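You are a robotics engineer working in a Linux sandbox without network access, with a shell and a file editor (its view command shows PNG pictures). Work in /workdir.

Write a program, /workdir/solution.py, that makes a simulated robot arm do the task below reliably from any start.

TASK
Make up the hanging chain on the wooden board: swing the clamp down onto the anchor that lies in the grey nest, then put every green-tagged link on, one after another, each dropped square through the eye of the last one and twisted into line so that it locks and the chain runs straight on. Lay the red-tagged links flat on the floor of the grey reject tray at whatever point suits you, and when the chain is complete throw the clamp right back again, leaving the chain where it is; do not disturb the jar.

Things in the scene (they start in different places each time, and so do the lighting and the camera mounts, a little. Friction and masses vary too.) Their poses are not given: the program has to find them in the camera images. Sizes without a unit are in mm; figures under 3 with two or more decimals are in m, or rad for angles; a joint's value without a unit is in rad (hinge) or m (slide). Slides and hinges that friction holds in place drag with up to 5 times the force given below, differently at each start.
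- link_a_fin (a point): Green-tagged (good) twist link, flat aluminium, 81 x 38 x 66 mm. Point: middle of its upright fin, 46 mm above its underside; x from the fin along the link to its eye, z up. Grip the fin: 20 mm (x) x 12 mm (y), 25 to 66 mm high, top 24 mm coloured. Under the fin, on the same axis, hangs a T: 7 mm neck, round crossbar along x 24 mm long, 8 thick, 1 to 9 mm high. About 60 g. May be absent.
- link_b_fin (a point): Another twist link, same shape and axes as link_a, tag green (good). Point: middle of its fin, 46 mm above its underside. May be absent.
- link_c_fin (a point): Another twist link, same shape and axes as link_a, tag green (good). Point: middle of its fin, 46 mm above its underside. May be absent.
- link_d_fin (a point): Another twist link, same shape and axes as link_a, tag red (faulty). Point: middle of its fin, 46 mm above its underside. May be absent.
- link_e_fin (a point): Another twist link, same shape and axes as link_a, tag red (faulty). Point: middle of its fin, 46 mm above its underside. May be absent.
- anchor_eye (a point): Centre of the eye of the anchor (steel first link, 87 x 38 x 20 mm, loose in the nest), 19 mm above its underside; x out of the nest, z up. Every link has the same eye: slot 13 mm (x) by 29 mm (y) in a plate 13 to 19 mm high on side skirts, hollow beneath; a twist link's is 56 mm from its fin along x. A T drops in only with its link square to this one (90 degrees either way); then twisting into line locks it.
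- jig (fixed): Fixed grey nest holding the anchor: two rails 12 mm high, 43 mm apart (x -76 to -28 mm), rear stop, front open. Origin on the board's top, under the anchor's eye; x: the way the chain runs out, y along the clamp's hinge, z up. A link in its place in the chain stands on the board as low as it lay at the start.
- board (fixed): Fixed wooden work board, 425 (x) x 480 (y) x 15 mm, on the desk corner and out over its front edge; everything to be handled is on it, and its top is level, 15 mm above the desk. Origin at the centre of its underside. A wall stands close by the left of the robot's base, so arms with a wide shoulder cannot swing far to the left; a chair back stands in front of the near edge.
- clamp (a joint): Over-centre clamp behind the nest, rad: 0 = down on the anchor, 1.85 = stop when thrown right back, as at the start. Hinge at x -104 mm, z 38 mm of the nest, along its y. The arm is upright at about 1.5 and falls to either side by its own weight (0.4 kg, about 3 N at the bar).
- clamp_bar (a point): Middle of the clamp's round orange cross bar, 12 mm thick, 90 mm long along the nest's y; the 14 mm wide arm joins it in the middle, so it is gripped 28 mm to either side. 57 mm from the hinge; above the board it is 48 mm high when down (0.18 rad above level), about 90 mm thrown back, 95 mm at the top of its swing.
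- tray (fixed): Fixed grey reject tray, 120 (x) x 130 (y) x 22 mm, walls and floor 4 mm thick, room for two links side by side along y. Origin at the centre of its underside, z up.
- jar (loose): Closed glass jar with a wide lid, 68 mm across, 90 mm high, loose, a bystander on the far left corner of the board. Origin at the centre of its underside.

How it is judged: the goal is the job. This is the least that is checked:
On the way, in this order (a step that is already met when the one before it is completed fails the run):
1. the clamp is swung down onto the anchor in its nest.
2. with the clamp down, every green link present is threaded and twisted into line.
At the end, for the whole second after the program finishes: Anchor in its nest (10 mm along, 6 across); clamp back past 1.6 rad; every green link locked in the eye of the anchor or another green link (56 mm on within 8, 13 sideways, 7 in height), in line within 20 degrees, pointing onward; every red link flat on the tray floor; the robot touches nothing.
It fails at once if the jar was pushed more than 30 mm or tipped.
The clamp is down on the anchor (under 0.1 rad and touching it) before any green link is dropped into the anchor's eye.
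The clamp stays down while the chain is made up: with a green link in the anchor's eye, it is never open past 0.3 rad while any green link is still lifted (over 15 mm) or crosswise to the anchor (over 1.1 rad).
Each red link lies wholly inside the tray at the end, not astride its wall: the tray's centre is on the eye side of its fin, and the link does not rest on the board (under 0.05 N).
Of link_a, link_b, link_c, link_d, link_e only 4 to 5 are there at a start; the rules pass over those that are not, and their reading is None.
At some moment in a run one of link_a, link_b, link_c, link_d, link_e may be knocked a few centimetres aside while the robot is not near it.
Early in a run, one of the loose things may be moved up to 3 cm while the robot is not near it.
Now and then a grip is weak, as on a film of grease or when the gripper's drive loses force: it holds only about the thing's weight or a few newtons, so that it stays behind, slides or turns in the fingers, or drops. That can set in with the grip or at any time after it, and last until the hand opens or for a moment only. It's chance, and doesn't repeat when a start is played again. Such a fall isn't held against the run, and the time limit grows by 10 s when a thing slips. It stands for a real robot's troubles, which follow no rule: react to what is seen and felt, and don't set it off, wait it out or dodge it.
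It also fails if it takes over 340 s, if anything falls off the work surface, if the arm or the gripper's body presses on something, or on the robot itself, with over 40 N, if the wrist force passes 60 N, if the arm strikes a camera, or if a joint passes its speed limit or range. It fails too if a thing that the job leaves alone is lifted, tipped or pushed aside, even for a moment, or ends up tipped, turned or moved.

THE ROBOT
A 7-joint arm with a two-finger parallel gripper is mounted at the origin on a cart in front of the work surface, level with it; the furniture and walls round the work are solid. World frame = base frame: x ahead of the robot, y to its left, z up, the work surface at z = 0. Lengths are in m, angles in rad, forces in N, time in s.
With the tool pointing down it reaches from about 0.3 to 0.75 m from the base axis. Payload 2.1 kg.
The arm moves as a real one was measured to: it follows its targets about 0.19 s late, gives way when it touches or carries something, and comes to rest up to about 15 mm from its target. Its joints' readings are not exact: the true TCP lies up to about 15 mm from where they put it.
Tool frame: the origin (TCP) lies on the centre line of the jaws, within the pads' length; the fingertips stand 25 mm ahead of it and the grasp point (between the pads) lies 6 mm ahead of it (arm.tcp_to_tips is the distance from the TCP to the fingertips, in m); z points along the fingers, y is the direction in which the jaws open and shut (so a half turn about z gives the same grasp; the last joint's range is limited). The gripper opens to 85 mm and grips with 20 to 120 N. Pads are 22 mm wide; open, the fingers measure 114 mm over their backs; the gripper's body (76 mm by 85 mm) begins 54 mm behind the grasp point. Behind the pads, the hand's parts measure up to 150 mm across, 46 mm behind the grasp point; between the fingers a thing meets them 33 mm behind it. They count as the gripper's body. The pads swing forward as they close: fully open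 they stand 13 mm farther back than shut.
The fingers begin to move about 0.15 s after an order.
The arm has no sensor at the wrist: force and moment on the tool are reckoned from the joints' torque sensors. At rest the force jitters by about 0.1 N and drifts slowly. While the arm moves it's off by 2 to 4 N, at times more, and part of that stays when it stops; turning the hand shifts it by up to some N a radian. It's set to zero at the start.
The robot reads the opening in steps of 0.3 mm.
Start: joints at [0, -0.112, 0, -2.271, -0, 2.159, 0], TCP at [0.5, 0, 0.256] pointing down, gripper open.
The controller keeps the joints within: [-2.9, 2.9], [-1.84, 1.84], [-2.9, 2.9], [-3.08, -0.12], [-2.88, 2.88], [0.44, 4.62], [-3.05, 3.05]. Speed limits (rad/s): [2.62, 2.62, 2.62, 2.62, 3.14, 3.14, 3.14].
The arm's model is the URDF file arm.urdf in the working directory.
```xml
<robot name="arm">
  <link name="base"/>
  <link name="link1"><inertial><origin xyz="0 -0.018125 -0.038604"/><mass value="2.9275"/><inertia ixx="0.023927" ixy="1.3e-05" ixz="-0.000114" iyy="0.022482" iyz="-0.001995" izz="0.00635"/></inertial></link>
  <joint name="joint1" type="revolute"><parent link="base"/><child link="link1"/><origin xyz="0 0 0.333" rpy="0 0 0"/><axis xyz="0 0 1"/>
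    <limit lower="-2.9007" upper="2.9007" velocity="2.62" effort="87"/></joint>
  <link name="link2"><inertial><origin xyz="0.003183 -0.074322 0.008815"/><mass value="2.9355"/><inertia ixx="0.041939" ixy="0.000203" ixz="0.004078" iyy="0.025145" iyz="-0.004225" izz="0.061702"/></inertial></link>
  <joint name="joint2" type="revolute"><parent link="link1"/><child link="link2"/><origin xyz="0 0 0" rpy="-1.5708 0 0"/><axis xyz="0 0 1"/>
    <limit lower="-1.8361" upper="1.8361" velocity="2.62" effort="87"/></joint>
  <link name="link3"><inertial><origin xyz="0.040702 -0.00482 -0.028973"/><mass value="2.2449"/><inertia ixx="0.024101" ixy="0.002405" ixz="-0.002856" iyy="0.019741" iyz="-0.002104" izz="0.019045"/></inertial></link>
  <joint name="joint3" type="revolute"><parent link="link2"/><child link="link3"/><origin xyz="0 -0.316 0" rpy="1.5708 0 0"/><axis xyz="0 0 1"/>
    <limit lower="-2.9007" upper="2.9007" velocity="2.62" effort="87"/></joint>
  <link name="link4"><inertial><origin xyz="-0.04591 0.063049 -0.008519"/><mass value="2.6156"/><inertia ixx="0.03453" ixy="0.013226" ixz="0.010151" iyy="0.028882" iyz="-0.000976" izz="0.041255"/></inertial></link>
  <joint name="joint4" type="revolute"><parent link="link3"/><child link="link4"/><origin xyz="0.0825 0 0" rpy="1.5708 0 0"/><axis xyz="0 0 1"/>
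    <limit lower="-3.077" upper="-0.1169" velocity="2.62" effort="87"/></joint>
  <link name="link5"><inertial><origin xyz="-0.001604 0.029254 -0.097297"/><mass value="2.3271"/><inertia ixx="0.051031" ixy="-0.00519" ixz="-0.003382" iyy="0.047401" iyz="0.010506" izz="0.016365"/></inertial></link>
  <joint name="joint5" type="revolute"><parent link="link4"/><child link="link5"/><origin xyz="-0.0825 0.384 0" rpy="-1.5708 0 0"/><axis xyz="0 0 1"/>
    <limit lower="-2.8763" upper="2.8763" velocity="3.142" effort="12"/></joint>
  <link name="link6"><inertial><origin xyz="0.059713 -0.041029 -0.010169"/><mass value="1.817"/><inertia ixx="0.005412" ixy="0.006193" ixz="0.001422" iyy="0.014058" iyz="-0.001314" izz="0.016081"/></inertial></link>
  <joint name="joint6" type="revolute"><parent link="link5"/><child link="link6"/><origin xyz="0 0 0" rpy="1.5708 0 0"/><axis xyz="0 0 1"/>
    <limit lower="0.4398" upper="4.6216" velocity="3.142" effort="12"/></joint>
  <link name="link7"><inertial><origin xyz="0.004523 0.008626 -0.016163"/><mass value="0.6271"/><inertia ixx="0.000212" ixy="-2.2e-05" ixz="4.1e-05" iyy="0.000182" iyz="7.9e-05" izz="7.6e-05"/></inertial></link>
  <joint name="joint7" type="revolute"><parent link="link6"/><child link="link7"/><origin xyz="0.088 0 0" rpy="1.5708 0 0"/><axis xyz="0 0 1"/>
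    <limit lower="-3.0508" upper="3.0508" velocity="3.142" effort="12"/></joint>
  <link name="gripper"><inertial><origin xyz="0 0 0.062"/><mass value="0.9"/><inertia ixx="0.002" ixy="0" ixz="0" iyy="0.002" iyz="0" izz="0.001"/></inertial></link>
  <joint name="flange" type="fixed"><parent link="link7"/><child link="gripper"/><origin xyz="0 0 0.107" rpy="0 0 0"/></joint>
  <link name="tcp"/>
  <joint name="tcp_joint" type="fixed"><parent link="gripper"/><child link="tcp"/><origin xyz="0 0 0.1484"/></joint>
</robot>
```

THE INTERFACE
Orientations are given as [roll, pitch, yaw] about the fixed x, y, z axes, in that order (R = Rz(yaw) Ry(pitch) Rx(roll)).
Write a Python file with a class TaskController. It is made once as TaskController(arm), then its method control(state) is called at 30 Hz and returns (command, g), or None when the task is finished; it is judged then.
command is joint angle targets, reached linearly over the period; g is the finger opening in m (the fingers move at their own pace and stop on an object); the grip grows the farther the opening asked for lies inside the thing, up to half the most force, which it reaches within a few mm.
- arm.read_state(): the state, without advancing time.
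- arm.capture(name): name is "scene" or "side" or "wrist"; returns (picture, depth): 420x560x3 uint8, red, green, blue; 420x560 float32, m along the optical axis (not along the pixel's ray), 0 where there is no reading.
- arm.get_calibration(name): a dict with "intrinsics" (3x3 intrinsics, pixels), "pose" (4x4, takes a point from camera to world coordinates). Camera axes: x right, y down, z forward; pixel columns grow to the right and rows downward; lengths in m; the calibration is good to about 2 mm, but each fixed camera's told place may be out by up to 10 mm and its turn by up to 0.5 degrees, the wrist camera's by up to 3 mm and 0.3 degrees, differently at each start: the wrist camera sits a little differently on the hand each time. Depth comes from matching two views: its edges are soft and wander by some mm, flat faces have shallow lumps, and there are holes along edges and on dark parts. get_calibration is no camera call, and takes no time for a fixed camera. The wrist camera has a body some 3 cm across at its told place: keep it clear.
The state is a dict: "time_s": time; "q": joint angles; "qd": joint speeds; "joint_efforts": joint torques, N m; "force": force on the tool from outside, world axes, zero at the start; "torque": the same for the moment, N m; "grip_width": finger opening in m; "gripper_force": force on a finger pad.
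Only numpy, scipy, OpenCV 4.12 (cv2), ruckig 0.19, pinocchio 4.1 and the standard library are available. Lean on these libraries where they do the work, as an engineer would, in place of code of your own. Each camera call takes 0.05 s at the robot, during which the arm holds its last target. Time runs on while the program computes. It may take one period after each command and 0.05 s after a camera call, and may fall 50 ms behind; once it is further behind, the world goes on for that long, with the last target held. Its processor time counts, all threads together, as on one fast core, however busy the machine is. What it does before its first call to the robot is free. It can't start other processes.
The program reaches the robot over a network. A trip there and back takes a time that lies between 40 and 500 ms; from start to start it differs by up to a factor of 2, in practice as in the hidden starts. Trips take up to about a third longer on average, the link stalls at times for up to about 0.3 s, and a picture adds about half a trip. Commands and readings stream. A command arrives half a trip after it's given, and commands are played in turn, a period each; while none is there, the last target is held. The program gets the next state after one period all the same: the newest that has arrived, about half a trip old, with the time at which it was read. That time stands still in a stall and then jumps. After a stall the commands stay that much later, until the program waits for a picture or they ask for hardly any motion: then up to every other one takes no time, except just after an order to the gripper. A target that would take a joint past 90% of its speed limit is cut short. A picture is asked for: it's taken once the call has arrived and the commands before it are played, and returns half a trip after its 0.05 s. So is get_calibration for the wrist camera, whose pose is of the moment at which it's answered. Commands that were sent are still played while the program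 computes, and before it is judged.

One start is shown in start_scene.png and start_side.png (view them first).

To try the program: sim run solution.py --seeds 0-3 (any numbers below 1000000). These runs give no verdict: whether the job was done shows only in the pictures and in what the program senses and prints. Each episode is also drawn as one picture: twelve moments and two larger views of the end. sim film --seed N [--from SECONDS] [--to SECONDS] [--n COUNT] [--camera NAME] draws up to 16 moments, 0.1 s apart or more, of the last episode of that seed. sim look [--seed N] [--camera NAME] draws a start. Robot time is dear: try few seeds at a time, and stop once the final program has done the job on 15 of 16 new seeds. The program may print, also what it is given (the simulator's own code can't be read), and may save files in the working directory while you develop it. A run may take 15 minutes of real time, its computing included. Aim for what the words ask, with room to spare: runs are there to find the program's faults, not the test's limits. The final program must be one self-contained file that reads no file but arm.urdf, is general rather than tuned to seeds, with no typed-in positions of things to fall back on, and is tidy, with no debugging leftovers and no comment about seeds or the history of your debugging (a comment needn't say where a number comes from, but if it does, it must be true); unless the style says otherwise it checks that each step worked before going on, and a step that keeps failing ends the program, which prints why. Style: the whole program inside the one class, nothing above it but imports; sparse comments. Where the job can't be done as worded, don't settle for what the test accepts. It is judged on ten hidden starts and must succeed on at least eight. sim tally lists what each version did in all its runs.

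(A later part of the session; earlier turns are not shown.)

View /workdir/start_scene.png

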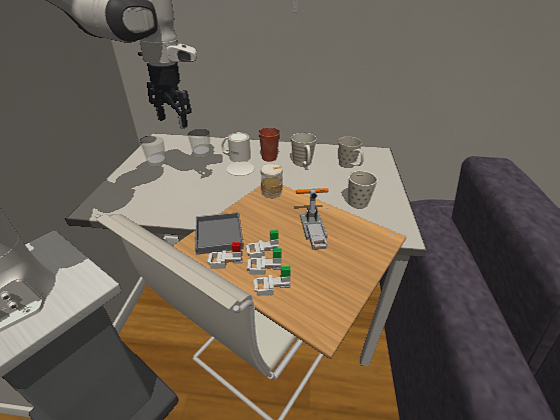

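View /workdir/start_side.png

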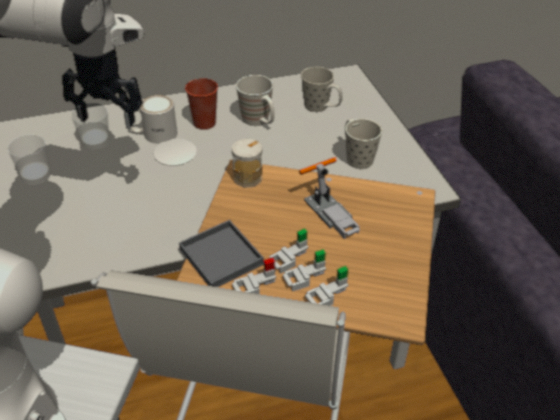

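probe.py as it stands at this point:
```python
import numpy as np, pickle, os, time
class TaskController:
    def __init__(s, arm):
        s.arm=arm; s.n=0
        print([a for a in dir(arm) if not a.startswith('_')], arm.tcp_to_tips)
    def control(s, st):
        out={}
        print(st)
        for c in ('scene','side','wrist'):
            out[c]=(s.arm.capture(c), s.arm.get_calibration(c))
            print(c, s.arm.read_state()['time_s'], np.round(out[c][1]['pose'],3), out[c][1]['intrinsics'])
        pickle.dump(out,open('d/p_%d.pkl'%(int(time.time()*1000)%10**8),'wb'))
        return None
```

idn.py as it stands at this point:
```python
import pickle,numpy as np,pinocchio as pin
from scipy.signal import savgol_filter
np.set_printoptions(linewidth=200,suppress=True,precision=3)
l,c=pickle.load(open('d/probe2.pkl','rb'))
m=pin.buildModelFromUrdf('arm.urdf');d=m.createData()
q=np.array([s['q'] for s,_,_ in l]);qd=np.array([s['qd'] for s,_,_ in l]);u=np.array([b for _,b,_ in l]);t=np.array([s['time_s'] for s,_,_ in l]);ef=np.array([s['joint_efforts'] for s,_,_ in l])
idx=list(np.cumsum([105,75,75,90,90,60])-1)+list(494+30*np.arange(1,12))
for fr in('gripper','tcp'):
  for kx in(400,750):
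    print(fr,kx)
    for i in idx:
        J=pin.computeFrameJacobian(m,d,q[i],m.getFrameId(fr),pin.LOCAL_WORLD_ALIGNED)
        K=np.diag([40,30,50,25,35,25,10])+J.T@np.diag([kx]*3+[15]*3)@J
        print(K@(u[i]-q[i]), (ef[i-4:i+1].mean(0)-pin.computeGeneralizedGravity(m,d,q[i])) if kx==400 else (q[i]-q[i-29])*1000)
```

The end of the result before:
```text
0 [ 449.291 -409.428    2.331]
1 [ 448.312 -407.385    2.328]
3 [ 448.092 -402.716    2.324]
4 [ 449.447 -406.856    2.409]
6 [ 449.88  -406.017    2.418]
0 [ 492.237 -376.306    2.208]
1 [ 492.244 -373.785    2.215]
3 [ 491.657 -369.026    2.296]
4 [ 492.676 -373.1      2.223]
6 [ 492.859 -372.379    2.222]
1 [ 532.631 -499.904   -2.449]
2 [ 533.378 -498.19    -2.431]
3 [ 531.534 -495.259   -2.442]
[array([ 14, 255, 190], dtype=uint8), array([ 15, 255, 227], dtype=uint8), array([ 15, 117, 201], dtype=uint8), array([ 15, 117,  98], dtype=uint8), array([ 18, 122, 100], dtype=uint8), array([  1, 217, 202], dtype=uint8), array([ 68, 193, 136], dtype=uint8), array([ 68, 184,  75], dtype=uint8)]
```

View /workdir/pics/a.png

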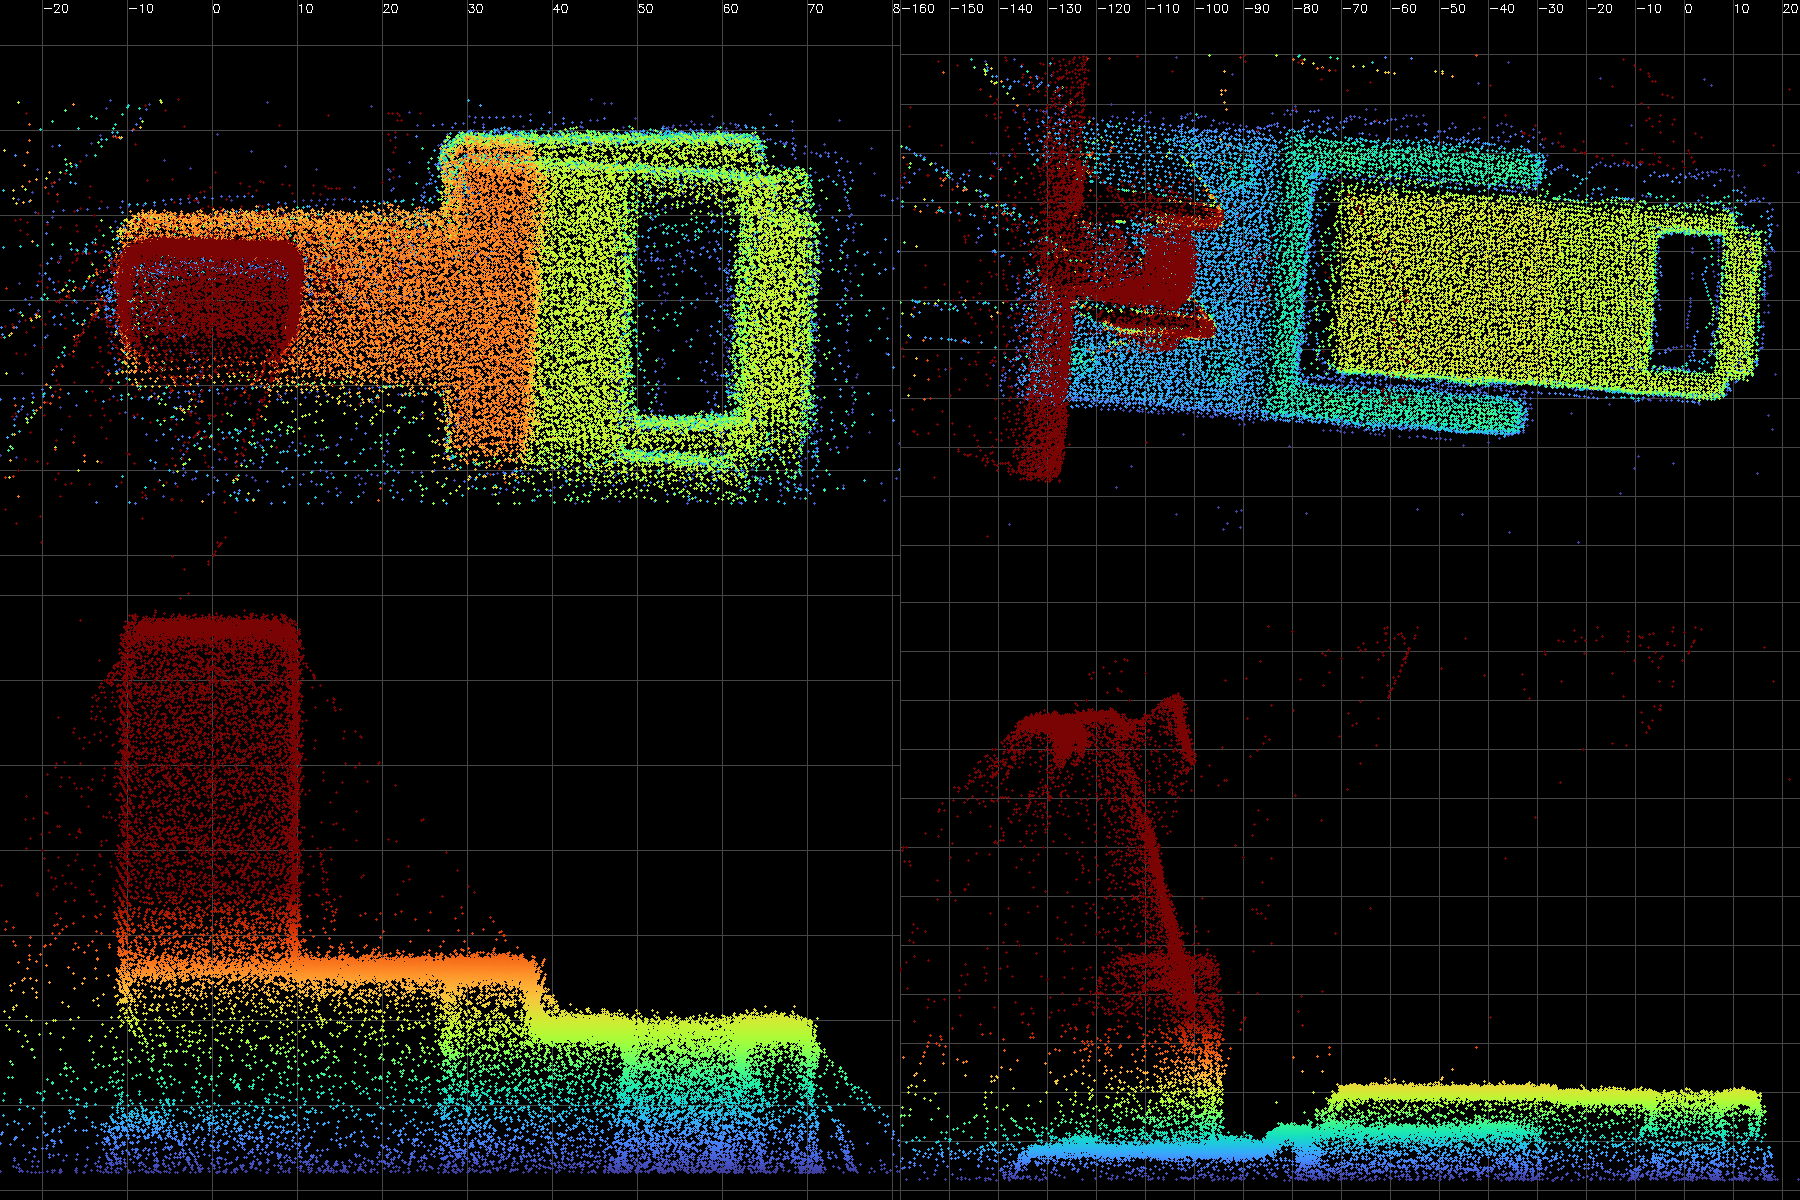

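```bash
cd /workdir; cat > solution.py <<'E'
from collections import Counter
from types import SimpleNamespace

import cv2
import numpy as np
import pinocchio as pin
from numpy.linalg import inv, norm
from scipy.optimize import differential_evolution
from scipy.spatial import cKDTree
from scipy.spatial.transform import Rotation
from scipy.stats import qmc


class TaskController:
    """Makes up the chain. The job is a generator that yields once per control period.

    Poses are 4x4 matrices in the board frame: the base frame, levelled so that the board's top is z = 0.
    """

    class Failed(Exception):
        """A step did not work."""

    DT = 1 / 30
    # Arm model: springs and dampers in the joints and at the flange, and the torques at which the joints slide.
    JOINT_K, FLANGE_K = np.diag([40, 30, 50, 25, 35, 25, 10]), np.diag([400] * 3 + [15] * 3)
    JOINT_D, FLANGE_D = np.diag([4, 6, 5, 5, 3, 2, 1]), np.diag([37] * 3 + [2] * 3)
    SLIDE_UP = [0.5, -0.3, 0.6, 1.55, 0.7, 0.9, 0.3]
    SLIDE_DOWN = [-1.05, -2.6, -0.7, 0.0, -0.7, -0.6, -0.35]

    # Shapes as boxes (x0, x1, y0, y1, z0, z1) in mm.
    LINK = [(-10, 10, -6, 6, 26, 66), (-10, 28, -10, 10, 20, 26), (28, 38, -19, 19, 13, 26),
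            (38, 49.5, -14.5, 14.5, 13, 19), (62.5, 70.5, -14.5, 14.5, 13, 19), (28, 64.5, 14.5, 19, 0, 19),
            (28, 64.5, -19, -14.5, 0, 19), (-12, 12, -3.5, 3.5, 1, 9), (-3, 3, -3, 3, 9, 20)]
    ANCHOR = [(-72, -26, -19, 19, 0, 20), (-26, -6.5, -14.5, 14.5, 13, 19), (6.5, 14.5, -14.5, 14.5, 13, 19),
              (-26, 8.5, 14.5, 19, 0, 19), (-26, 8.5, -19, -14.5, 0, 19)]
    NEST = [(-76, -28, 21.5, 29, 0, 12), (-76, -28, -29, -21.5, 0, 12), (-82, -76, -29, 29, 0, 12),
            (-130, -82, -28, 28, 0, 8)]
    TRAY = [(-56, 56, -61, 61, 0, 4), (-60, -56, -65, 65, 0, 22), (56, 60, -65, 65, 0, 22),
            (-56, 56, -65, -61, 0, 22), (-56, 56, 61, 65, 0, 22)]
    PITCH = 0.056
    CLAMP_BACK = 1.85
    OPEN, AJAR, SHUT = 0.085, 0.034, 0.0
    LINK_WEIGHT = 0.6
    TIME_LIMIT = 335

    def __init__(self, arm):
        cv2.setNumThreads(1)
        self.arm = arm
        self.model = pin.buildModelFromUrdf("arm.urdf")
        self.data = self.model.createData()
        self.tcp, self.flange = self.model.getFrameId("tcp"), self.model.getFrameId("gripper")
        self.slide_up, self.slide_down = np.array(self.SLIDE_UP), np.array(self.SLIDE_DOWN)
        self.direction = np.zeros(7)
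        self.base = self.pose(z=-0.015)
        self.grasp = self.pose(z=0.058, pitch=np.pi)  # tool in the link's frame, the eye under the camera
        self.link_shape = self.box_shape(self.LINK, 0.3)
        self.anchor_shape = self.box_shape(self.ANCHOR, 0.3)
        self.nest_shape = self.box_shape(self.NEST, 0.15)
        self.tray_shape = self.box_shape(self.TRAY, 0.04)
        self.bar_shape = self.rod_shape(0.006, 0.09)
        self.opening = self.OPEN
        self.held = None  # the carried link in the tool frame
        self.counts = Counter()
        self.state = self.q = self.command = None
        self.steps = self.job()

    def control(self, state):
        self.state = state
        if self.q is None:
            self.q = self.command = np.array(state["q"])
        try:
            if state["time_s"] > self.TIME_LIMIT:
                raise self.Failed("out of time")
            next(self.steps)
        except StopIteration:
            return None
        except self.Failed as why:
            self.say(f"giving up: {why}")
            return None
        return self.command, self.opening

    def say(self, text):
        print(f"[{self.state['time_s']:5.1f} s] {text}")

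    # ---- geometry

    @staticmethod
    def pose(x=0.0, y=0.0, z=0.0, roll=0.0, pitch=0.0, yaw=0.0):
        return pin.SE3(pin.rpy.rpyToMatrix(np.array([roll, pitch, yaw], float)), np.array([x, y, z], float)).homogeneous

    @staticmethod
    def apply(T, points):
        return points @ T[:3, :3].T + T[:3, 3]

    @staticmethod
    def yaw(T):
        return np.arctan2(T[1, 0], T[0, 0])

    @staticmethod
    def tilt(T):
        return np.arccos(np.clip(T[2, 2], -1, 1))

    def flat(self, T, z=0.0):
        return self.pose(T[0, 3], T[1, 3], z, yaw=self.yaw(T))

    def raised(self, T, by):
        return self.pose(z=by) @ T

    def between(self, start, goal):
        """Straight tool path over 0..1 that turns the way the last joint can."""
        ends = []
        for T in (start, goal):
            roll, pitch, yaw = pin.rpy.matrixToRpy(T[:3, :3] @ np.diag([1.0, -1.0, -1.0]))
            bearing = np.arctan2(T[1, 3], T[0, 3])
            ends.append(np.r_[T[:3, 3], roll, pitch, bearing + (yaw - bearing + np.pi) % (2 * np.pi) - np.pi])
        return lambda s: self.pose(*(ends[0] + s * (ends[1] - ends[0])))

    @staticmethod
    def box_shape(boxes, per_mm2):
        """Rows of (point, normal) on the outside of a union of boxes, in random order."""
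        boxes = np.array(boxes, float).reshape(-1, 3, 2)
        halton, rows = qmc.Halton(2, seed=0), []
        for box in boxes:
            for axis, end in np.ndindex(3, 2):
                others = [a for a in range(3) if a != axis]
                size = box[others, 1] - box[others, 0]
                face = np.zeros((int(size.prod() * per_mm2) + 1, 6))
                face[:, others] = box[others, 0] + size * halton.random(len(face))
                face[:, axis], face[:, 3 + axis] = box[axis, end], 2 * end - 1
                rows.append(face)
        rows = np.vstack(rows)
        probe = (rows[:, :3] + 0.1 * rows[:, 3:])[:, None]
        rows = rows[~((probe > boxes[..., 0]) & (probe < boxes[..., 1])).all(2).any(1)]
        rows[:, :3] /= 1000
        return np.random.default_rng(0).permutation(rows).astype(np.float32)

    @staticmethod
    def rod_shape(radius, length):
        turn, along = qmc.Halton(2, seed=0).random(600).T
        normals = np.c_[np.cos(2 * np.pi * turn), 0 * turn, np.sin(2 * np.pi * turn)]
        return np.c_[radius * normals + np.outer(along - 0.5, [0, length, 0]), normals].astype(np.float32)

    def bar_pose(self, angle):
        """The clamp's bar in the nest's frame."""
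        return self.pose(-0.104 + 0.057 * np.cos(angle + 0.18), 0, 0.038 + 0.057 * np.sin(angle + 0.18))

    # ---- motion

    def tool(self, q=None):
        pin.framesForwardKinematics(self.model, self.data, np.array(self.state["q"]) if q is None else q)
        return self.base @ self.data.oMf[self.tcp].homogeneous

    def jacobian(self, q, frame):
        return pin.computeFrameJacobian(self.model, self.data, q, frame, pin.LOCAL_WORLD_ALIGNED)

    def solve(self, goal, q):
        """Inverse kinematics with the third joint left where it is."""
        for _ in range(20):
            now = self.tool(q)
            error = np.array([goal[:3, 3] - now[:3, 3], pin.log3(goal[:3, :3] @ now[:3, :3].T)]) @ self.base[:3, :3]
            if abs(error).max() < 1e-6:
                break
            J = self.jacobian(q, self.tcp) * [1, 1, 0, 1, 1, 1, 1]
            q = q + J.T @ np.linalg.solve(J @ J.T + 1e-5 * np.eye(6), error.ravel())
            q = np.clip(q, self.model.lowerPositionLimit + 0.06, self.model.upperPositionLimit - 0.06)
        if norm(error[0]) > 0.01 or q[3] > -0.55:
            raise self.Failed("out of reach")
        return q

    def drive(self, q, speed=np.zeros(7), acceleration=np.zeros(7)):
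        """Sets the target at which the arm's springs give the torque that this motion needs."""
        J = self.jacobian(q, self.flange)
        torque = (self.slide_up + self.slide_down + self.direction * (self.slide_up - self.slide_down)) / 2
        torque += (self.JOINT_D + J.T @ self.FLANGE_D @ J) @ speed
        torque += pin.rnea(self.model, self.data, q, speed, acceleration)
        torque -= pin.computeGeneralizedGravity(self.model, self.data, q)
        self.load = J[2] * self.LINK_WEIGHT * (self.held is not None)
        self.stiffness = self.JOINT_K + J.T @ self.FLANGE_K @ J
        self.q = q
        self.command = np.clip(q + np.linalg.solve(self.stiffness, torque + self.load),
                               self.model.lowerPositionLimit + 0.02, self.model.upperPositionLimit - 0.02)

    def wait(self, seconds):
        for _ in range(max(1, round(seconds / self.DT))):
            yield
            if self.held is not None and self.state["grip_width"] < 0.006:
                self.held = None
                raise self.Failed("the link slipped out of the fingers")

    def follow(self, path, seconds, most_force=25):
        t = np.linspace(0, 1, int(seconds / self.DT) + 2)[1:]
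        joints = [self.q]
        for s in t ** 3 * (10 - 15 * t + 6 * t * t):
            joints.append(self.solve(path(s), joints[-1]))
        joints = np.array(joints)
        speeds = np.gradient(joints, self.DT, axis=0)
        if abs(speeds).max() > 1.6:
            return (yield from self.follow(path, seconds * abs(speeds).max() / 1.4, most_force))
        force = np.array(self.state["force"])
        self.direction = np.zeros(7)
        for q, speed, acceleration in zip(joints, speeds, np.gradient(speeds, self.DT, axis=0)):
            self.direction = np.where(abs(speed) > 1e-3, np.sign(speed), self.direction)
            self.drive(q, speed, acceleration)
            yield from self.wait(self.DT)
            if norm(self.state["force"] - force) > most_force:
                raise self.Failed("the hand ran into something")
        self.drive(joints[-1])

    def move(self, goal, slow=1.0, most_force=25):
        start = self.tool(self.q)
        distance, angle = norm(goal[:3, 3] - start[:3, 3]), norm(pin.log3(goal[:3, :3] @ start[:3, :3].T))
        seconds = 0.25 + max(2.8 * np.sqrt(distance), 1.4 * np.sqrt(angle))
        yield from self.follow(self.between(start, goal), slow * seconds, most_force)

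    def rest(self, learn=True):
        """Waits for standstill. In free air, the torque left in a joint that has just stopped is its friction."""
        yield from self.wait(self.lag)
        recent = []
        for _ in range(40):
            recent = recent[-3:] + [self.state]
            span = recent[-1]["time_s"] - recent[0]["time_s"]
            if span > 0.085 and abs(recent[-1]["q"] - recent[0]["q"]).max() < 0.003 * span:
                break
            yield from self.wait(self.DT)
        q = np.array(self.state["q"])
        if learn:
            torque = self.stiffness @ (self.command - q) - self.load
            self.slide_up += (self.direction > 0) * np.clip(torque - self.slide_up, -0.5, 0.5) * 0.8
            self.slide_down += (self.direction < 0) * np.clip(torque - self.slide_down, -0.5, 0.5) * 0.8
        self.direction = np.zeros(7)
        self.drive(q)

    def reach(self, goal, within):
        """Moves, then corrects until a point at the depth of a held link's T is within the distance given."""
        for _ in range(6):
            yield from self.move(goal)
            yield from self.rest()
            now, point = self.tool(), np.array([0, 0, 0.05])
            if norm(self.apply(now, point) - self.apply(goal, point)) < within and abs(self.yaw(inv(goal) @ now)) < 0.02:
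                return

    def set_opening(self, opening):
        self.opening = opening
        yield from self.wait(self.lag + 0.2)
        for _ in range(15):
            before = self.state
            yield from self.wait(0.13)
            if self.state["time_s"] > before["time_s"] + 0.06 and abs(self.state["grip_width"] - before["grip_width"]) < 4e-4:
                return

    def close_on(self, name, opening, thickness=0.012):
        yield from self.set_opening(opening)
        if abs(self.state["grip_width"] - thickness) > 0.004:
            raise self.Failed(f"no proper grip on the {name}")

    def let_go(self):
        """Opens the hand and takes it straight up, clear of everything on the board."""
        self.held = None
        self.drive(self.q)
        yield from self.set_opening(max(self.opening, self.AJAR))
        now = self.tool(self.q)
        yield from self.move(self.raised(now, max(0.135 - now[2, 3], 0.045)), most_force=45)

    # ---- vision

    def picture(self, camera, intrinsics, placement):
        rgb, depth = self.arm.capture(camera)
        depth = np.pad(depth[1:-1, 1:-1], 1)
        rows, columns = np.indices(depth.shape, np.float32)
        (fx, _, cx), (_, fy, cy) = intrinsics[:2].tolist()
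        local = np.dstack([(columns - cx) / fx * depth, (rows - cy) / fy * depth, depth])
        hue, saturation, value = cv2.split(cv2.cvtColor(rgb, cv2.COLOR_RGB2HSV))
        seen = (depth > 0) & (value > 30)
        view = SimpleNamespace(
            depth=depth, local=local, lens=(fx, fy, cx, cy), pose=placement(),
            green=seen & (hue > 45) & (hue < 90) & (saturation > 100),
            red=seen & ((hue < 6) | (hue > 170)) & (saturation > 140),
            orange=seen & (hue >= 7) & (hue < 25) & (saturation > 200),
            wood=seen & (hue >= 7) & (hue < 32) & (saturation > 60) & (saturation <= 200),
            grey=seen & (saturation <= 60))
        view.points = cv2.transform(local, view.pose[:3])
        return view

    def look(self, goal=None):
        """Takes a wrist picture at rest, and levels the board frame on the board as seen in it."""
        if goal is not None:
            yield from self.move(goal)
            yield from self.rest()
        view = self.picture("wrist", self.intrinsics, lambda: self.tool(np.array(self.arm.read_state()["q"])) @ self.mount)
        points = view.points[::4, ::4][view.wood[::4, ::4]].astype(float)
        below = self.pose(*self.tool()[:2, 3])
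        design, plane = np.c_[points[:, :2] - below[:2, 3], np.ones(len(points))], np.zeros(3)
        for band in (0.035, 0.01, 0.004, 0.002):
            near = abs(points[:, 2] - design @ plane) < band
            if near.sum() < 400:
                return view
            plane = np.linalg.lstsq(design[near], points[near, 2], rcond=None)[0]
        level = below @ inv(below @ self.pose(z=plane[2], roll=plane[1], pitch=-plane[0]))
        self.base, view.pose = level @ self.base, level @ view.pose
        view.points = cv2.transform(view.local, view.pose[:3])
        return view

    @staticmethod
    def blobs(view, mask, low, high, least):
        """The points of each connected patch of the mask between two heights, largest first."""
        mask = mask & (view.points[..., 2] > low) & (view.points[..., 2] < high)
        _, labels = cv2.connectedComponents(cv2.dilate(mask.astype(np.uint8), None))
        labels, points = labels[mask], view.points[mask].astype(float)
        sizes = np.bincount(labels)
        return [points[labels == i] for i in np.argsort(-sizes) if sizes[i] >= least]

    @staticmethod
    def agreement(view, shape, poses, tolerance):
        """Mean over the surface facing the camera: 1 where the depth agrees, 0 if hidden, -1 if seen through."""
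        fx, fy, cx, cy = view.lens
        T = (inv(view.pose) @ np.asarray(poses)).astype(np.float32)
        points = T[:, :3, :3] @ shape[:, :3].T + T[:, :3, 3:]
        z = np.maximum(points[:, 2], 0.01)
        facing = np.maximum(-((T[:, :3, :3] @ shape[:, 3:].T) * points).sum(1) / z, 0)
        rows = np.clip(points[:, 1] / z * fy + (cy + 0.5), 0, view.depth.shape[0] - 1).astype(np.int32)
        columns = np.clip(points[:, 0] / z * fx + (cx + 0.5), 0, view.depth.shape[1] - 1).astype(np.int32)
        error = (view.depth[rows, columns] - z) * np.maximum(facing, 0.4) / np.float32(tolerance)
        match = 1 / (1 + error * error / 2) ** 2
        return (np.where(error > 0, 2 * match - 1, match) * facing).sum(1) / (facing.sum(1) + 1e-6)

    def fit(self, view, shape, guess, spans, tolerance=0.002):
        """The best pose, and its agreement, within the spans (x, y, z, then turns about them) of a guess."""
        towards = self.apply(inv(guess), view.pose[:3, 3]) - shape[:, :3]
        shape = shape[(towards * shape[:, 3:]).sum(1) > 0]
        shape = shape if tolerance <= 0.002 else shape[:500]
        centre = shape[:, :3].mean(0)
        spans = np.array(spans, float)
        free = spans > 0

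        def poses(x):
            steps = np.zeros((x.shape[1], 6))
            steps[:, free] = x.T
            T = np.tile(np.eye(4), (len(steps), 1, 1))
            T[:, :3, :3] = Rotation.from_rotvec(steps[:, 3:]).as_matrix()
            T[:, :3, 3] = steps[:, :3] + centre - T[:, :3, :3] @ centre
            return guess @ T

        best = differential_evolution(
            lambda x: -self.agreement(view, shape, poses(x), tolerance), np.c_[-spans, spans][free], popsize=9,
            maxiter=60, tol=0, atol=0.001, recombination=0.9, mutation=(0.4, 0.9), x0=np.zeros(free.sum()),
            polish=False, vectorized=True, updating="deferred", seed=0)
        return poses(best.x[:, None])[0], -best.fun

    def on_board(self, point, margin):
        return cv2.pointPolygonTest(self.board, (float(point[0]), float(point[1])), True) > margin

    def tags(self, view):
        for colour in ("green", "red"):
            for blob in self.blobs(view, getattr(view, colour), -0.005, 0.12, 25):
                centre = np.median(blob, axis=0)
                if self.on_board(centre, -0.03) and np.median(norm(blob - centre, axis=1)) < 0.02:
                    yield colour, blob

    def link_at(self, view, tag):
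        """Pose and agreement of the link that carries this tag, however it lies."""
        height = np.percentile(tag[:, 2], 90)
        x, y, z = tag[tag[:, 2] > height - 0.003].mean(0)
        guesses = [self.pose(x, y, z - 0.066, yaw=yaw) for yaw in np.arange(0, 2 * np.pi, 0.07)]
        guess = guesses[np.argmax(self.agreement(view, self.link_shape[:900], guesses, 0.004))]
        pose, score = self.fit(view, self.link_shape, guess, [0.005, 0.005, 0.003, 0, 0, 0.12])
        if score > 0.5 and -0.003 < pose[2, 3] < 0.007:
            return pose, score
        guesses = np.tile(np.eye(4), (12000, 1, 1))
        guesses[:, :3, :3] = Rotation.random(len(guesses), 0).as_matrix()
        ray = tag.mean(0) - view.pose[:3, 3]
        guesses[:, :3, 3] = tag.mean(0) + 0.007 * ray / norm(ray) - 0.054 * guesses[:, :3, 2]
        lowest = (guesses[:, 2, :3] @ self.link_shape[:150, :3].T).min(1) + guesses[:, 2, 3]
        guesses = guesses[(lowest > -0.008) & (lowest < 0.025)]
        ranking = np.argsort(-self.agreement(view, self.link_shape[:250], guesses, 0.007))
        rough = [self.fit(view, self.link_shape, guess, [0.01] * 3 + [0.35] * 3, 0.004) for guess in guesses[ranking[:4]]]
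        guess, _ = max(rough + [(pose, score)], key=lambda result: result[1])
        other, other_score = self.fit(view, self.link_shape, guess, [0.003] * 3 + [0.1] * 3)
        return (other, other_score) if other_score > score + 0.04 else (pose, score)

    def find_links(self, view, known=(), near=None):
        """Adds the links in view to those known; with near, only those whose tag is about that point."""
        links = list(known)
        for colour, tag in self.tags(view):
            centre = np.median(tag, axis=0)
            if any(norm(centre - link.tag) < 0.022 and colour == link.colour for link in links):
                continue
            if near is None or norm(centre - near) < 0.025:
                pose, score = self.link_at(view, tag)
                if score > 0.25:
                    links.append(SimpleNamespace(colour=colour, pose=pose, tag=self.tag_of(pose)))
        return links

    def tag_of(self, pose):
        return self.apply(pose, np.array([0, 0, 0.054]))

    def find_eye(self, view, chain):
        """The free eye at the end of the chain, as a pose on the board."""
        shape, guess = (self.link_shape, chain[-1].pose) if chain else (self.anchor_shape, self.anchor)
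        pose, score = self.fit(view, shape, self.flat(guess), [0.008, 0.008, 0.002, 0, 0, 0.15])
        if score < 0.2:
            raise self.Failed("the end of the chain is not where it was")
        return self.flat(pose) @ self.pose(self.PITCH if chain else 0)

    def find_held(self, view):
        """Measures how the link sits in the fingers; fails if it has slid or turned far."""
        tool = self.tool()
        spans = [0.004, 0.004, 0.005, 0.03, 0.1, 0.04]
        pose, score = self.fit(view, self.link_shape, tool @ self.held, spans)
        if score < 0.45:
            guesses = [tool @ self.pose(z=drop, pitch=turn) @ inv(self.grasp)
                       for drop in np.arange(-0.003, 0.03, 0.003) for turn in np.arange(-0.4, 1.2, 0.05)]
            guess = guesses[np.argmax(self.agreement(view, self.link_shape[:600], guesses, 0.005))]
            guess, _ = self.fit(view, self.link_shape, guess, [0.015, 0.004, 0.012, 0, 0.25, 0], 0.004)
            pose, score = max((pose, score), self.fit(view, self.link_shape, guess, spans), key=lambda result: result[1])
        if score < 0.2:
            raise self.Failed("cannot make out the link in the fingers")
        self.held = inv(tool) @ pose
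        shift = self.held @ self.grasp
        if self.tilt(shift) > 0.15 or norm(shift[:3, 3]) > 0.011:
            raise self.Failed("the link slid or turned in the fingers")

    # ---- finding things

    def viewpoint(self, point, height, yaw):
        """Tool pose at which the wrist camera has this point in the middle of what the fingers leave open."""
        ahead = 0.12 * (height - point[2] - self.mount[2, 3])
        return self.pose(point[0], point[1], height, np.pi, 0, yaw) @ self.pose(-self.mount[0, 3] - ahead, -self.mount[1, 3])

    def find_board(self):
        calibration = self.arm.get_calibration("wrist")
        self.intrinsics = np.array(calibration["intrinsics"])
        self.mount = inv(self.tool()) @ self.base @ calibration["pose"]
        views, started = [], self.arm.read_state()["time_s"]
        for camera in ("side", "scene"):
            calibration = self.arm.get_calibration(camera)
            views.append(self.picture(camera, np.array(calibration["intrinsics"]), lambda: self.base @ calibration["pose"]))
        self.lag = np.clip((self.arm.read_state()["time_s"] - started) / 3, 0.05, 0.7) + 0.05
        wood = [blob for view in views for blob in self.blobs(view, view.wood, -0.025, 0.025, 3000)[:1]]
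        if not wood:
            raise self.Failed("cannot see the board")
        (x0, y0), (x1, y1) = np.percentile(np.vstack(wood)[:, :2], [0.5, 99.5], axis=0)
        self.board = np.float32([[x0, y0], [x1, y0], [x1, y1], [x0, y1]])
        yield

    def find_fixtures(self):
        centre = np.r_[self.board.mean(0), 0]
        self.nest = self.tray = None
        for turn, shift in ((0, -0.05), (0, 0.04), (0.9, -0.05), (-0.9, -0.05)):
            goal = self.viewpoint(centre, 0.33, np.arctan2(centre[1], centre[0]) + turn) @ self.pose(shift)
            view = yield from self.look(goal)
            self.nest = self.find_nest(view) if self.nest is None else self.nest
            self.tray = self.find_tray(view) if self.tray is None else self.tray
            if self.nest is not None and self.tray is not None:
                break
        else:
            raise self.Failed("cannot find the nest and the tray")
        # Links are put on from the side of the chain that the tray is on.
        self.side = np.sign((inv(self.nest) @ self.tray)[1, 3])

    def find_nest(self, view):
        for bar in self.blobs(view, view.orange, 0.07, 0.11, 80):
            centre = bar.mean(0)
            axis = np.linalg.svd(bar[:, :2] - centre[:2], full_matrices=False)[2][0]
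            if abs(np.ptp(bar[:, :2] @ axis) - 0.09) < 0.015:
                shape = np.random.default_rng(0).permutation(np.vstack([self.nest_shape, self.anchor_shape[::2]]))
                guesses = [self.pose(*centre[:2], yaw=np.arctan2(axis[1], axis[0]) + turn)
                           @ self.pose(-self.bar_pose(self.CLAMP_BACK)[0, 3]) for turn in (np.pi / 2, -np.pi / 2)]
                fits = [self.fit(view, shape, guess, [0.012, 0.015, 0, 0, 0, 0.15], 0.004) for guess in guesses]
                pose, score = max(fits, key=lambda result: result[1])
                if score > 0.3:
                    return pose
        return None

    def find_tray(self, view):
        for floor in self.blobs(view, view.grey, 0.001, 0.009, 1500):
            (x, y), _, degrees = cv2.minAreaRect(np.float32(floor[:, :2]))
            fits = [self.fit(view, self.tray_shape, self.pose(x, y, yaw=np.radians(degrees + turn)),
                             [0.02, 0.02, 0, 0, 0, 0.2], 0.003) for turn in (0, 90)]
            pose, score = max(fits, key=lambda result: result[1])
            if score > 0.5:
                return pose
        return None

    def square_view(self, along, height):
        """Tool pose over the line of the chain, the jaws opening along it."""
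        return self.nest @ self.pose(along, -0.02 * self.side, height, np.pi, 0, -self.side * np.pi / 2)

    def centre_camera(self):
        """Corrects the camera's place on the hand: the anchor must not seem to move when the hand turns."""
        goal, sightings = self.square_view(0, 0.13), []
        for turn in (np.pi / 2 * self.side, 0):
            view = yield from self.look(goal @ self.pose(yaw=turn))
            rough, _ = self.fit(view, self.anchor_shape, self.nest, [0.02, 0.012, 0, 0, 0, 0.15], 0.004)
            anchor, score = self.fit(view, self.anchor_shape, rough, [0.003, 0.003, 0.002, 0, 0, 0.05])
            if score < 0.3:
                raise self.Failed("cannot make out the anchor in the nest")
            sightings.append((self.tool()[:2, :2], anchor[:2, 3]))
        (axes_a, place_a), (axes_b, place_b) = sightings
        offset = np.linalg.solve(axes_a - axes_b, place_b - place_a)
        if norm(offset) > 0.009:
            raise self.Failed("the two views of the anchor disagree")
        nest, _ = self.fit(view, self.nest_shape, self.nest, [0.01, 0.01, 0, 0, 0, 0.1])
        self.mount = self.pose(*offset) @ self.mount
        self.nest, self.anchor = (self.pose(*axes_b @ offset) @ self.flat(T) for T in (nest, anchor))

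    def survey(self):
        """Finds every link from above, and sorts them into the chain, the rejected and the loose."""
        centre = self.apply(self.nest, np.array([0.03, (inv(self.nest) @ self.tray)[1, 3] / 2, 0]))
        goal = self.viewpoint(centre, 0.34, self.yaw(self.square_view(0, 0)))
        links = []
        for step in (self.pose(), self.pose(0.09, 0, 0.06), self.pose(-0.09, 0, 0.06), self.pose(z=0.04, yaw=self.side)):
            view = yield from self.look(goal @ step)
            links = self.find_links(view, links)
            counts = Counter(link.colour for link in links)
            if len(links) >= max(4, len(list(self.tags(view)))) and not self.counts - counts:
                break
        if len(links) < 4 or self.counts - counts:
            raise self.Failed("cannot find all the links")
        self.counts, self.links, self.chain = counts, links, []
        self.rejected = [link for link in links if link.colour == "red" and self.in_tray(link.pose)]
        self.loose = [link for link in links if link.colour == "green" or not self.in_tray(link.pose)]
        eye = self.anchor
        while threaded := [link for link in self.loose if link.colour == "green" and self.in_eye(link.pose, eye)]:
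            self.chain.append(threaded[0])
            self.loose = [link for link in self.loose if link is not threaded[0]]
            eye = threaded[0].pose @ self.pose(self.PITCH)

    def in_tray(self, pose):
        points = self.apply(inv(self.tray) @ pose, self.link_shape[:300, :3])
        return self.tilt(pose) < 0.1 and pose[2, 3] < 0.008 and (abs(points[:, :2]) < [0.06, 0.065]).all() \
            and (inv(pose) @ self.tray)[0, 3] > 0.005

    def in_eye(self, pose, eye):
        x, y, _ = (inv(eye) @ pose)[:3, 3]
        return abs(x) < 0.008 and abs(y) < 0.013 and pose[2, 3] < 0.006 and self.tilt(pose) < 0.12

    # ---- planning

    def obstacles(self, moving):
        """Surface points of everything on the board but the link that is to move."""
        things = [(self.tray, self.tray_shape), (self.nest, self.nest_shape[:400]), (self.anchor, self.anchor_shape[:500]),
                  (self.nest @ self.bar_pose(0), self.bar_shape)]
        things += [(link.pose, self.link_shape[:500]) for link in self.links if link is not moving]
        points = np.vstack([self.apply(pose, shape[:, :3]) for pose, shape in things])
        return points[points[:, 2] > 0.0055]

    def tallest(self, obstacles, poses, margin):
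        """Height of the tallest obstacle within the margin of a link's outline at these poses."""
        outline = np.vstack([self.apply(pose, self.link_shape[:250, :3])[:, :2] for pose in poses])
        distance, _ = cKDTree(outline).query(obstacles[:, :2], distance_upper_bound=margin)
        return obstacles[distance < margin, 2].max(initial=0)

    def carry_height(self, obstacles, start, goal):
        path = self.between(start @ self.grasp, goal @ self.grasp)
        return self.tallest(obstacles, [path(s) @ inv(self.grasp) for s in np.linspace(0, 1, 20)], 0.01) + 0.013

    def free_spot(self, link, near):
        """The closest clear place on the board to stand a link, off the line of the chain."""
        obstacles = self.obstacles(link)
        shifts = sorted(np.mgrid[-0.24:0.25:0.02, -0.24:0.25:0.02].reshape(2, -1).T, key=norm)
        for shift in shifts:
            spot = self.pose(*shift) @ self.flat(near)
            along, across, _ = (inv(self.nest) @ spot)[:3, 3]
            if along > -0.03 and not -0.1 < across * self.side < 0.1 and 0.38 < norm(spot[:2, 3]) < 0.72 \
                    and all(self.on_board((spot @ self.pose(x))[:2, 3], 0.035) for x in (0, 0.06)) \
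                    and self.tallest(obstacles, [spot], 0.015) == 0:
                return spot
        raise self.Failed("no clear place to put a link down")

    def tray_spot(self, link):
        """The place in the tray that is farthest from any link already there."""
        ways = [self.tray @ self.pose(yaw=turn) for turn in (0, np.pi)]
        tray = min(ways, key=lambda T: T[:2, 0] @ T[:2, 3])
        spots = [tray @ self.pose(-0.029, y, 0.004) for y in (-0.028, 0.028)]
        if self.rejected:
            return max(spots, key=lambda T: norm(self.tag_of(T) - self.rejected[0].tag))
        return max(spots, key=lambda T: norm(self.tag_of(T) - link.tag))

    def entry(self, eye):
        """A link standing square in this eye."""
        return eye @ self.pose(yaw=self.side * np.pi / 2)

    def standoff(self, eye):
        """A link beside this eye, where it does not hide the eye from the camera."""
        return self.entry(eye @ self.pose(0.036))

    def next_step(self):
        """Name and generator of the thing to do next: of the possible moves, the one that needs the least lift."""
        for link in self.chain:
            if abs(self.yaw(inv(self.anchor) @ link.pose)) > 0.2:
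                return "straighten a link", self.straighten(link)
        eye = self.flat(self.chain[-1].pose) @ self.pose(self.PITCH) if self.chain else self.anchor
        sweep = [eye @ self.pose(yaw=self.side * turn) for turn in np.linspace(0, np.pi / 2, 8)]
        in_the_way = [link for link in self.loose
                      if self.tallest(self.apply(link.pose, self.link_shape[:500, :3]), sweep, 0.006) > 0]
        options = []
        for link in self.loose:
            if link.colour == "red":
                cost, goal, name, step = 0.001, self.tray_spot(link), "lay a red link in the tray", self.reject
            elif all(other is link for other in in_the_way):
                cost, goal, name, step = 0, self.standoff(eye), "put a green link on", self.thread
            elif any(other is link for other in in_the_way):
                cost, goal, name, step = 1, link.pose, "move a link out of the way", self.shift
            else:
                continue
            options.append((cost + self.carry_height(self.obstacles(link), self.flat(link.pose), goal), name, step, link))
        if not options:
            return None
        _, name, step, link = min(options, key=lambda option: option[0])
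        return name, step(link)

    # ---- handling

    def close_look(self, pose, colour):
        """Looks down on a link that should be at this pose, and returns where it is."""
        view = yield from self.look(self.flat(pose, 0.075) @ self.grasp @ self.pose(0.015))
        links = [link for link in self.find_links(view, near=self.tag_of(pose)) if link.colour == colour]
        if not links:
            raise self.Failed("the link is not where it should be")
        return links[0].pose

    def grip(self, link):
        self.opening, self.carried = self.AJAR, link
        link.pose = yield from self.close_look(link.pose, link.colour)
        if self.tilt(link.pose) > 0.7:
            raise self.Failed("the link has fallen over")
        goal = link.pose @ self.grasp
        yield from self.reach(goal @ self.pose(z=-0.04), 0.003)
        yield from self.move(goal, most_force=15)
        yield from self.rest(learn=False)
        if norm((self.tool() - goal)[:3, 3]) > 0.007:
            raise self.Failed("the fingers did not get down beside the fin")
        yield from self.close_on("fin", self.SHUT)
        self.held = inv(self.grasp)

    def holding(self, pose):
        """Tool pose that puts the held link at this pose."""
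        return pose @ inv(self.held)

    def carry(self, link, goal, hover):
        """Picks a link up and brings it over the goal, just high enough to clear what is on the way."""
        yield from self.grip(link)
        obstacles = self.obstacles(link)
        height = max(self.carry_height(obstacles, self.flat(link.pose), goal), link.pose[2, 3] + 0.02, hover)
        self.find_held((yield from self.look(self.holding(self.flat(link.pose, height)))))
        yield from self.move(self.holding(self.flat(goal, height)))
        hover = max(hover, self.carry_height(obstacles, goal, goal))
        if height > hover + 0.012:
            yield from self.move(self.holding(self.flat(goal, hover)))
        yield from self.rest()
        view = yield from self.look()
        self.find_held(view)
        return view

    def set_down(self, goal):
        yield from self.move(self.holding(goal), slow=1.2)
        yield from self.rest(learn=False)
        yield from self.let_go()

    def reject(self, link):
        view = yield from self.carry(link, self.tray_spot(link), 0.035)
        tray, score = self.fit(view, self.tray_shape, self.tray, [0.008, 0.008, 0, 0, 0, 0.06])
        if score > 0.3:
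            self.tray = tray
        spot = self.tray_spot(link)
        yield from self.reach(self.holding(self.flat(spot, (self.tool() @ self.held)[2, 3])), 0.004)
        yield from self.set_down(spot)

    def shift(self, link):
        spot = self.free_spot(link, link.pose)
        yield from self.carry(link, spot, 0.02)
        yield from self.set_down(spot)

    def thread(self, link):
        eye = self.flat(self.chain[-1].pose) @ self.pose(self.PITCH) if self.chain else self.anchor
        view = yield from self.carry(link, self.standoff(eye), 0.032)
        for _ in range(3):
            eye = self.find_eye(view, self.chain)
            yield from self.reach(self.holding(self.flat(self.entry(eye), 0.026)), 0.0008)
            yield from self.move(self.holding(self.flat(self.entry(eye), 0.007)), slow=1.5)
            yield from self.rest(learn=False)
            self.find_held((yield from self.look()))
            if (self.tool() @ self.held)[2, 3] < 0.012:
                break
            self.say("the T did not drop in")
            yield from self.move(self.raised(self.tool(), 0.015))
            view = yield from self.look(self.holding(self.flat(self.standoff(eye), 0.035)))
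            self.find_held(view)
        else:
            raise self.Failed("the T does not go through the eye")
        yield from self.move(self.holding(self.flat(self.entry(eye), 0.001)))
        yield from self.rest(learn=False)
        if (self.tool() @ self.held)[2, 3] > 0.004:
            raise self.Failed("the link does not go right down")
        yield from self.twist(eye)

    def straighten(self, link):
        yield from self.grip(link)
        self.find_held((yield from self.look()))
        yield from self.twist(self.tool() @ self.held)

    def twist(self, eye):
        goal = self.pose(*eye[:2, 3], yaw=self.yaw(self.anchor))
        turn = self.between(self.tool(self.q) @ self.held @ self.grasp, self.raised(goal, 0.001) @ self.grasp)
        yield from self.follow(lambda s: self.holding(turn(s) @ inv(self.grasp)), 2.4)
        yield from self.set_down(goal)

    def recover(self):
        """Stops, stands any link still in the fingers on the board, and takes the hand clear."""
        self.direction = np.zeros(7)
        yield from self.rest(learn=False)
        if self.held is not None:
            now = self.tool() @ self.held
            if now[2, 3] > 0.012:
                obstacles = self.obstacles(self.carried)
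                spot = self.flat(now)
                if self.tallest(obstacles, [spot], 0.004) > 0:
                    spot = self.free_spot(self.carried, now)
                    lowest = self.apply(now, self.link_shape[:, :3])[:, 2].min()
                    above = self.raised(self.tool(), max(self.carry_height(obstacles, self.flat(now), spot) - lowest, 0))
                    yield from self.move(above)
                    yield from self.move(self.pose(*(spot - now)[:2, 3]) @ above)
                if self.in_tray(spot):
                    spot = self.flat(spot, 0.004)
                goal, upright = self.holding(spot), (spot @ self.grasp)[:3, :3]
                lean = pin.log3(goal[:3, :3] @ upright.T)
                goal[:3, :3] = pin.exp3(lean * 0.35 / max(norm(lean), 0.35)) @ upright
                yield from self.move(self.raised(goal, 0.002), slow=1.5)
                yield from self.rest(learn=False)
        yield from self.let_go()

    def clamp_angle(self):
        self.opening = self.OPEN
        view = yield from self.look(self.square_view(-0.07, 0.17) @ self.pose(-0.01))
        angles = np.arange(-0.2, 2.0, 0.01)
        scores = self.agreement(view, self.bar_shape, [self.nest @ self.bar_pose(a) for a in angles], 0.004)
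        guess = self.nest @ self.bar_pose(angles[np.argmax(scores)])
        bar, score = self.fit(view, self.bar_shape, guess, [0.008, 0.008, 0.008, 0, 0, 0])
        if score < 0.2:
            raise self.Failed("cannot see the clamp's bar")
        x, _, z = (inv(self.nest) @ bar)[:3, 3]
        return np.arctan2(z - 0.038, x + 0.104) - 0.18, bar

    def swing_clamp(self, goal):
        start, bar = yield from self.clamp_angle()
        slack = 0.15 if goal else 0.07
        if abs(start - goal) < slack:
            return
        nest = bar @ inv(self.bar_pose(start))
        hand = self.pose(0, 0.028 * self.side, 0.01, np.pi, 0, -self.side * np.pi / 2)
        self.opening = 0.04
        yield from self.reach(self.raised(bar @ hand, 0.04), 0.003)
        yield from self.move(bar @ hand, most_force=15)
        yield from self.rest(learn=False)
        yield from self.close_on("clamp's bar", 0.0105)
        end = min(goal, self.CLAMP_BACK - 0.04)
        yield from self.follow(lambda s: nest @ self.bar_pose(start + s * (end - start)) @ hand, 3.0, 35)
        yield from self.rest(learn=False)
        yield from self.let_go()
        angle, _ = yield from self.clamp_angle()
        if abs(angle - goal) > slack:
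            raise self.Failed(f"the clamp stands at {angle:.2f} rad")

    # ---- the job

    def attempt(self, step):
        """Runs a step; if it fails, makes the hand free again and returns why."""
        try:
            yield from step
            return None
        except self.Failed as why:
            reason = str(why)
        self.say(reason)
        for _ in range(2):
            try:
                yield from self.recover()
                break
            except self.Failed as why:
                self.say(f"while recovering: {why}")
                self.held = None
        return reason

    def insist(self, step, *arguments):
        for _ in range(4):
            reason = yield from self.attempt(step(*arguments))
            if reason is None:
                return
        raise self.Failed(reason)

    def sort_links(self):
        tries = Counter()
        while True:
            yield from self.insist(self.survey)
            choice = self.next_step()
            if choice is None:
                return
            name, step = choice
            stage = (name, len(self.chain), len(self.rejected))
            tries[stage] += 1
            if tries[stage] > 5:
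                raise self.Failed(f"five tries to {name} came to nothing")
            self.say(name)
            yield from self.attempt(step)

    def job(self):
        for step in (self.find_board, self.find_fixtures, self.centre_camera):
            yield from self.insist(step)
        for _ in range(3):
            self.say("swing the clamp down")
            yield from self.insist(self.swing_clamp, 0)
            yield from self.sort_links()
            self.say("throw the clamp back")
            yield from self.insist(self.swing_clamp, self.CLAMP_BACK)
            yield from self.insist(self.survey)
            if self.next_step() is None:
                self.say(f"done: {len(self.chain)} green on the chain, {len(self.rejected)} red in the tray")
                return
        raise self.Failed("the links do not stay in place")
E
cat > mkdev.py <<'E'
src=open('solution.py').read().replace('class TaskController:','class Base:')
open('dev.py','w').write(src+'''

import pickle,time
np.set_printoptions(suppress=True,linewidth=200)
class TaskController(Base):
    def __init__(s,arm):
        s.caps=[];s.log=[];s.views=[]
        class W:
            def capture(_,n):
                r=arm.capture(n);s.last=r;return r
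            def __getattr__(_,k): return getattr(arm,k)
        super().__init__(W())
    def f(s,T): return '%s %s'%((T[:3,3]*1000).round(1),np.degrees(pin.rpy.matrixToRpy(T[:3,:3].copy())).round(1))
    def picture(s,*a):
        v=super().picture(*a);s.views.append((s.state['time_s'],s.last[0],v));return v
    def fit(s,view,shape,guess,spans,tolerance=0.002):
        t=time.process_time();r=super().fit(view,shape,guess,spans,tolerance)
        n=[k for k in('link','anchor','nest','tray','bar') if getattr(s,k+'_shape') is shape]
        s.out('   fit v%d %s %s sc %.2f cpu %.2f'%(len(s.views)-1,n,s.f(r[0]),r[1],time.process_time()-t));return r
    def out(s,t): s.caps.append('%6.1f %s'%(s.state['time_s'],t))
    def say(s,t): s.out('## '+t);super().say(t)
    def find_held(s,v):
        try: super().find_held(v)
        finally: s.out('  held %s at %s w %.1f F %.0f'%(s.f(s.grasp@s.held),s.f(s.tool()@s.held),s.state['grip_width']*1000,s.state['gripper_force']))
    def rest(s,learn=True):
        g=s.tool(s.q);q=s.q;yield from super().rest(learn)
        s.out('  rest %d err %s q %s F %s'%(learn,((s.tool()-g)[:3,3]*1000).round(1),((s.q-q)*1000).round(1),s.state['force'].round(1)))
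    def control(s,st):
        r=super().control(st);s.log.append((st,s.q,s.opening))
        if r is None:
            n='d/run_%d'%(time.time()*1000%1e8);print(n,'lag %.2f'%s.lag,s.slide_up.round(2),s.slide_down.round(2),(s.mount[:3,3]*1000).round(1))
            if hasattr(s,'chain'):
                e=s.anchor;print('anchor',s.f(inv(s.nest)@e))
                for l in s.chain: print('chain',s.f(inv(e)@l.pose));e=l.pose@s.pose(.056)
                for l in s.rejected: print('tray',s.f(inv(s.tray)@l.pose))
            open(n+'.txt','w').write('\\n'.join(s.caps))
            pickle.dump((s.log,[(t,rgb,v.depth,v.lens,v.pose) for t,rgb,v in s.views],getattr(s,'board',None)),open(n+'.pkl','wb'))
        return r
''')
E
cat > off.py <<'E'
import pickle,numpy as np,time
from dev import *
l,c=pickle.load(open('d/probe2.pkl','rb'))
class A:
    def capture(s,n): return s.x[0]
    def read_state(s): return s.x[2]
a=A();s=TaskController(a);s.board=np.float32([[.28,-.65],[.71,-.65],[.71,-.17],[.28,-.17]])
def run(g):
    try:
        while 1: next(g)
    except StopIteration as e: return e.value
for x in c:
    a.x=x;s.state=x[2];s.intrinsics=x[1]['intrinsics']
    if x is c[0]: s.mount=inv(s.tool())@s.base@x[1]['pose']
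    v=run(s.look());s.find_links(v);s.find_tray(v);n=s.find_nest(v)
    if n is not None: s.nest=n
    if any(x is y for y in c[1:4]):
        s.fit(v,s.anchor_shape,s.nest,[.008,.008,.002,0,0,.15]);s.fit(v,s.nest_shape,s.nest,[.008,.008,0,0,0,.15]);b,_=s.fit(v,s.bar_shape,s.nest@s.bar_pose(1.85),[.008]*3+[0]*3);s.out(s.f(inv(s.nest@s.bar_pose(1.85))@b))
print('\n'.join(s.caps))
E
python3 mkdev.py; OMP_NUM_THREADS=1 python3 off.py
```

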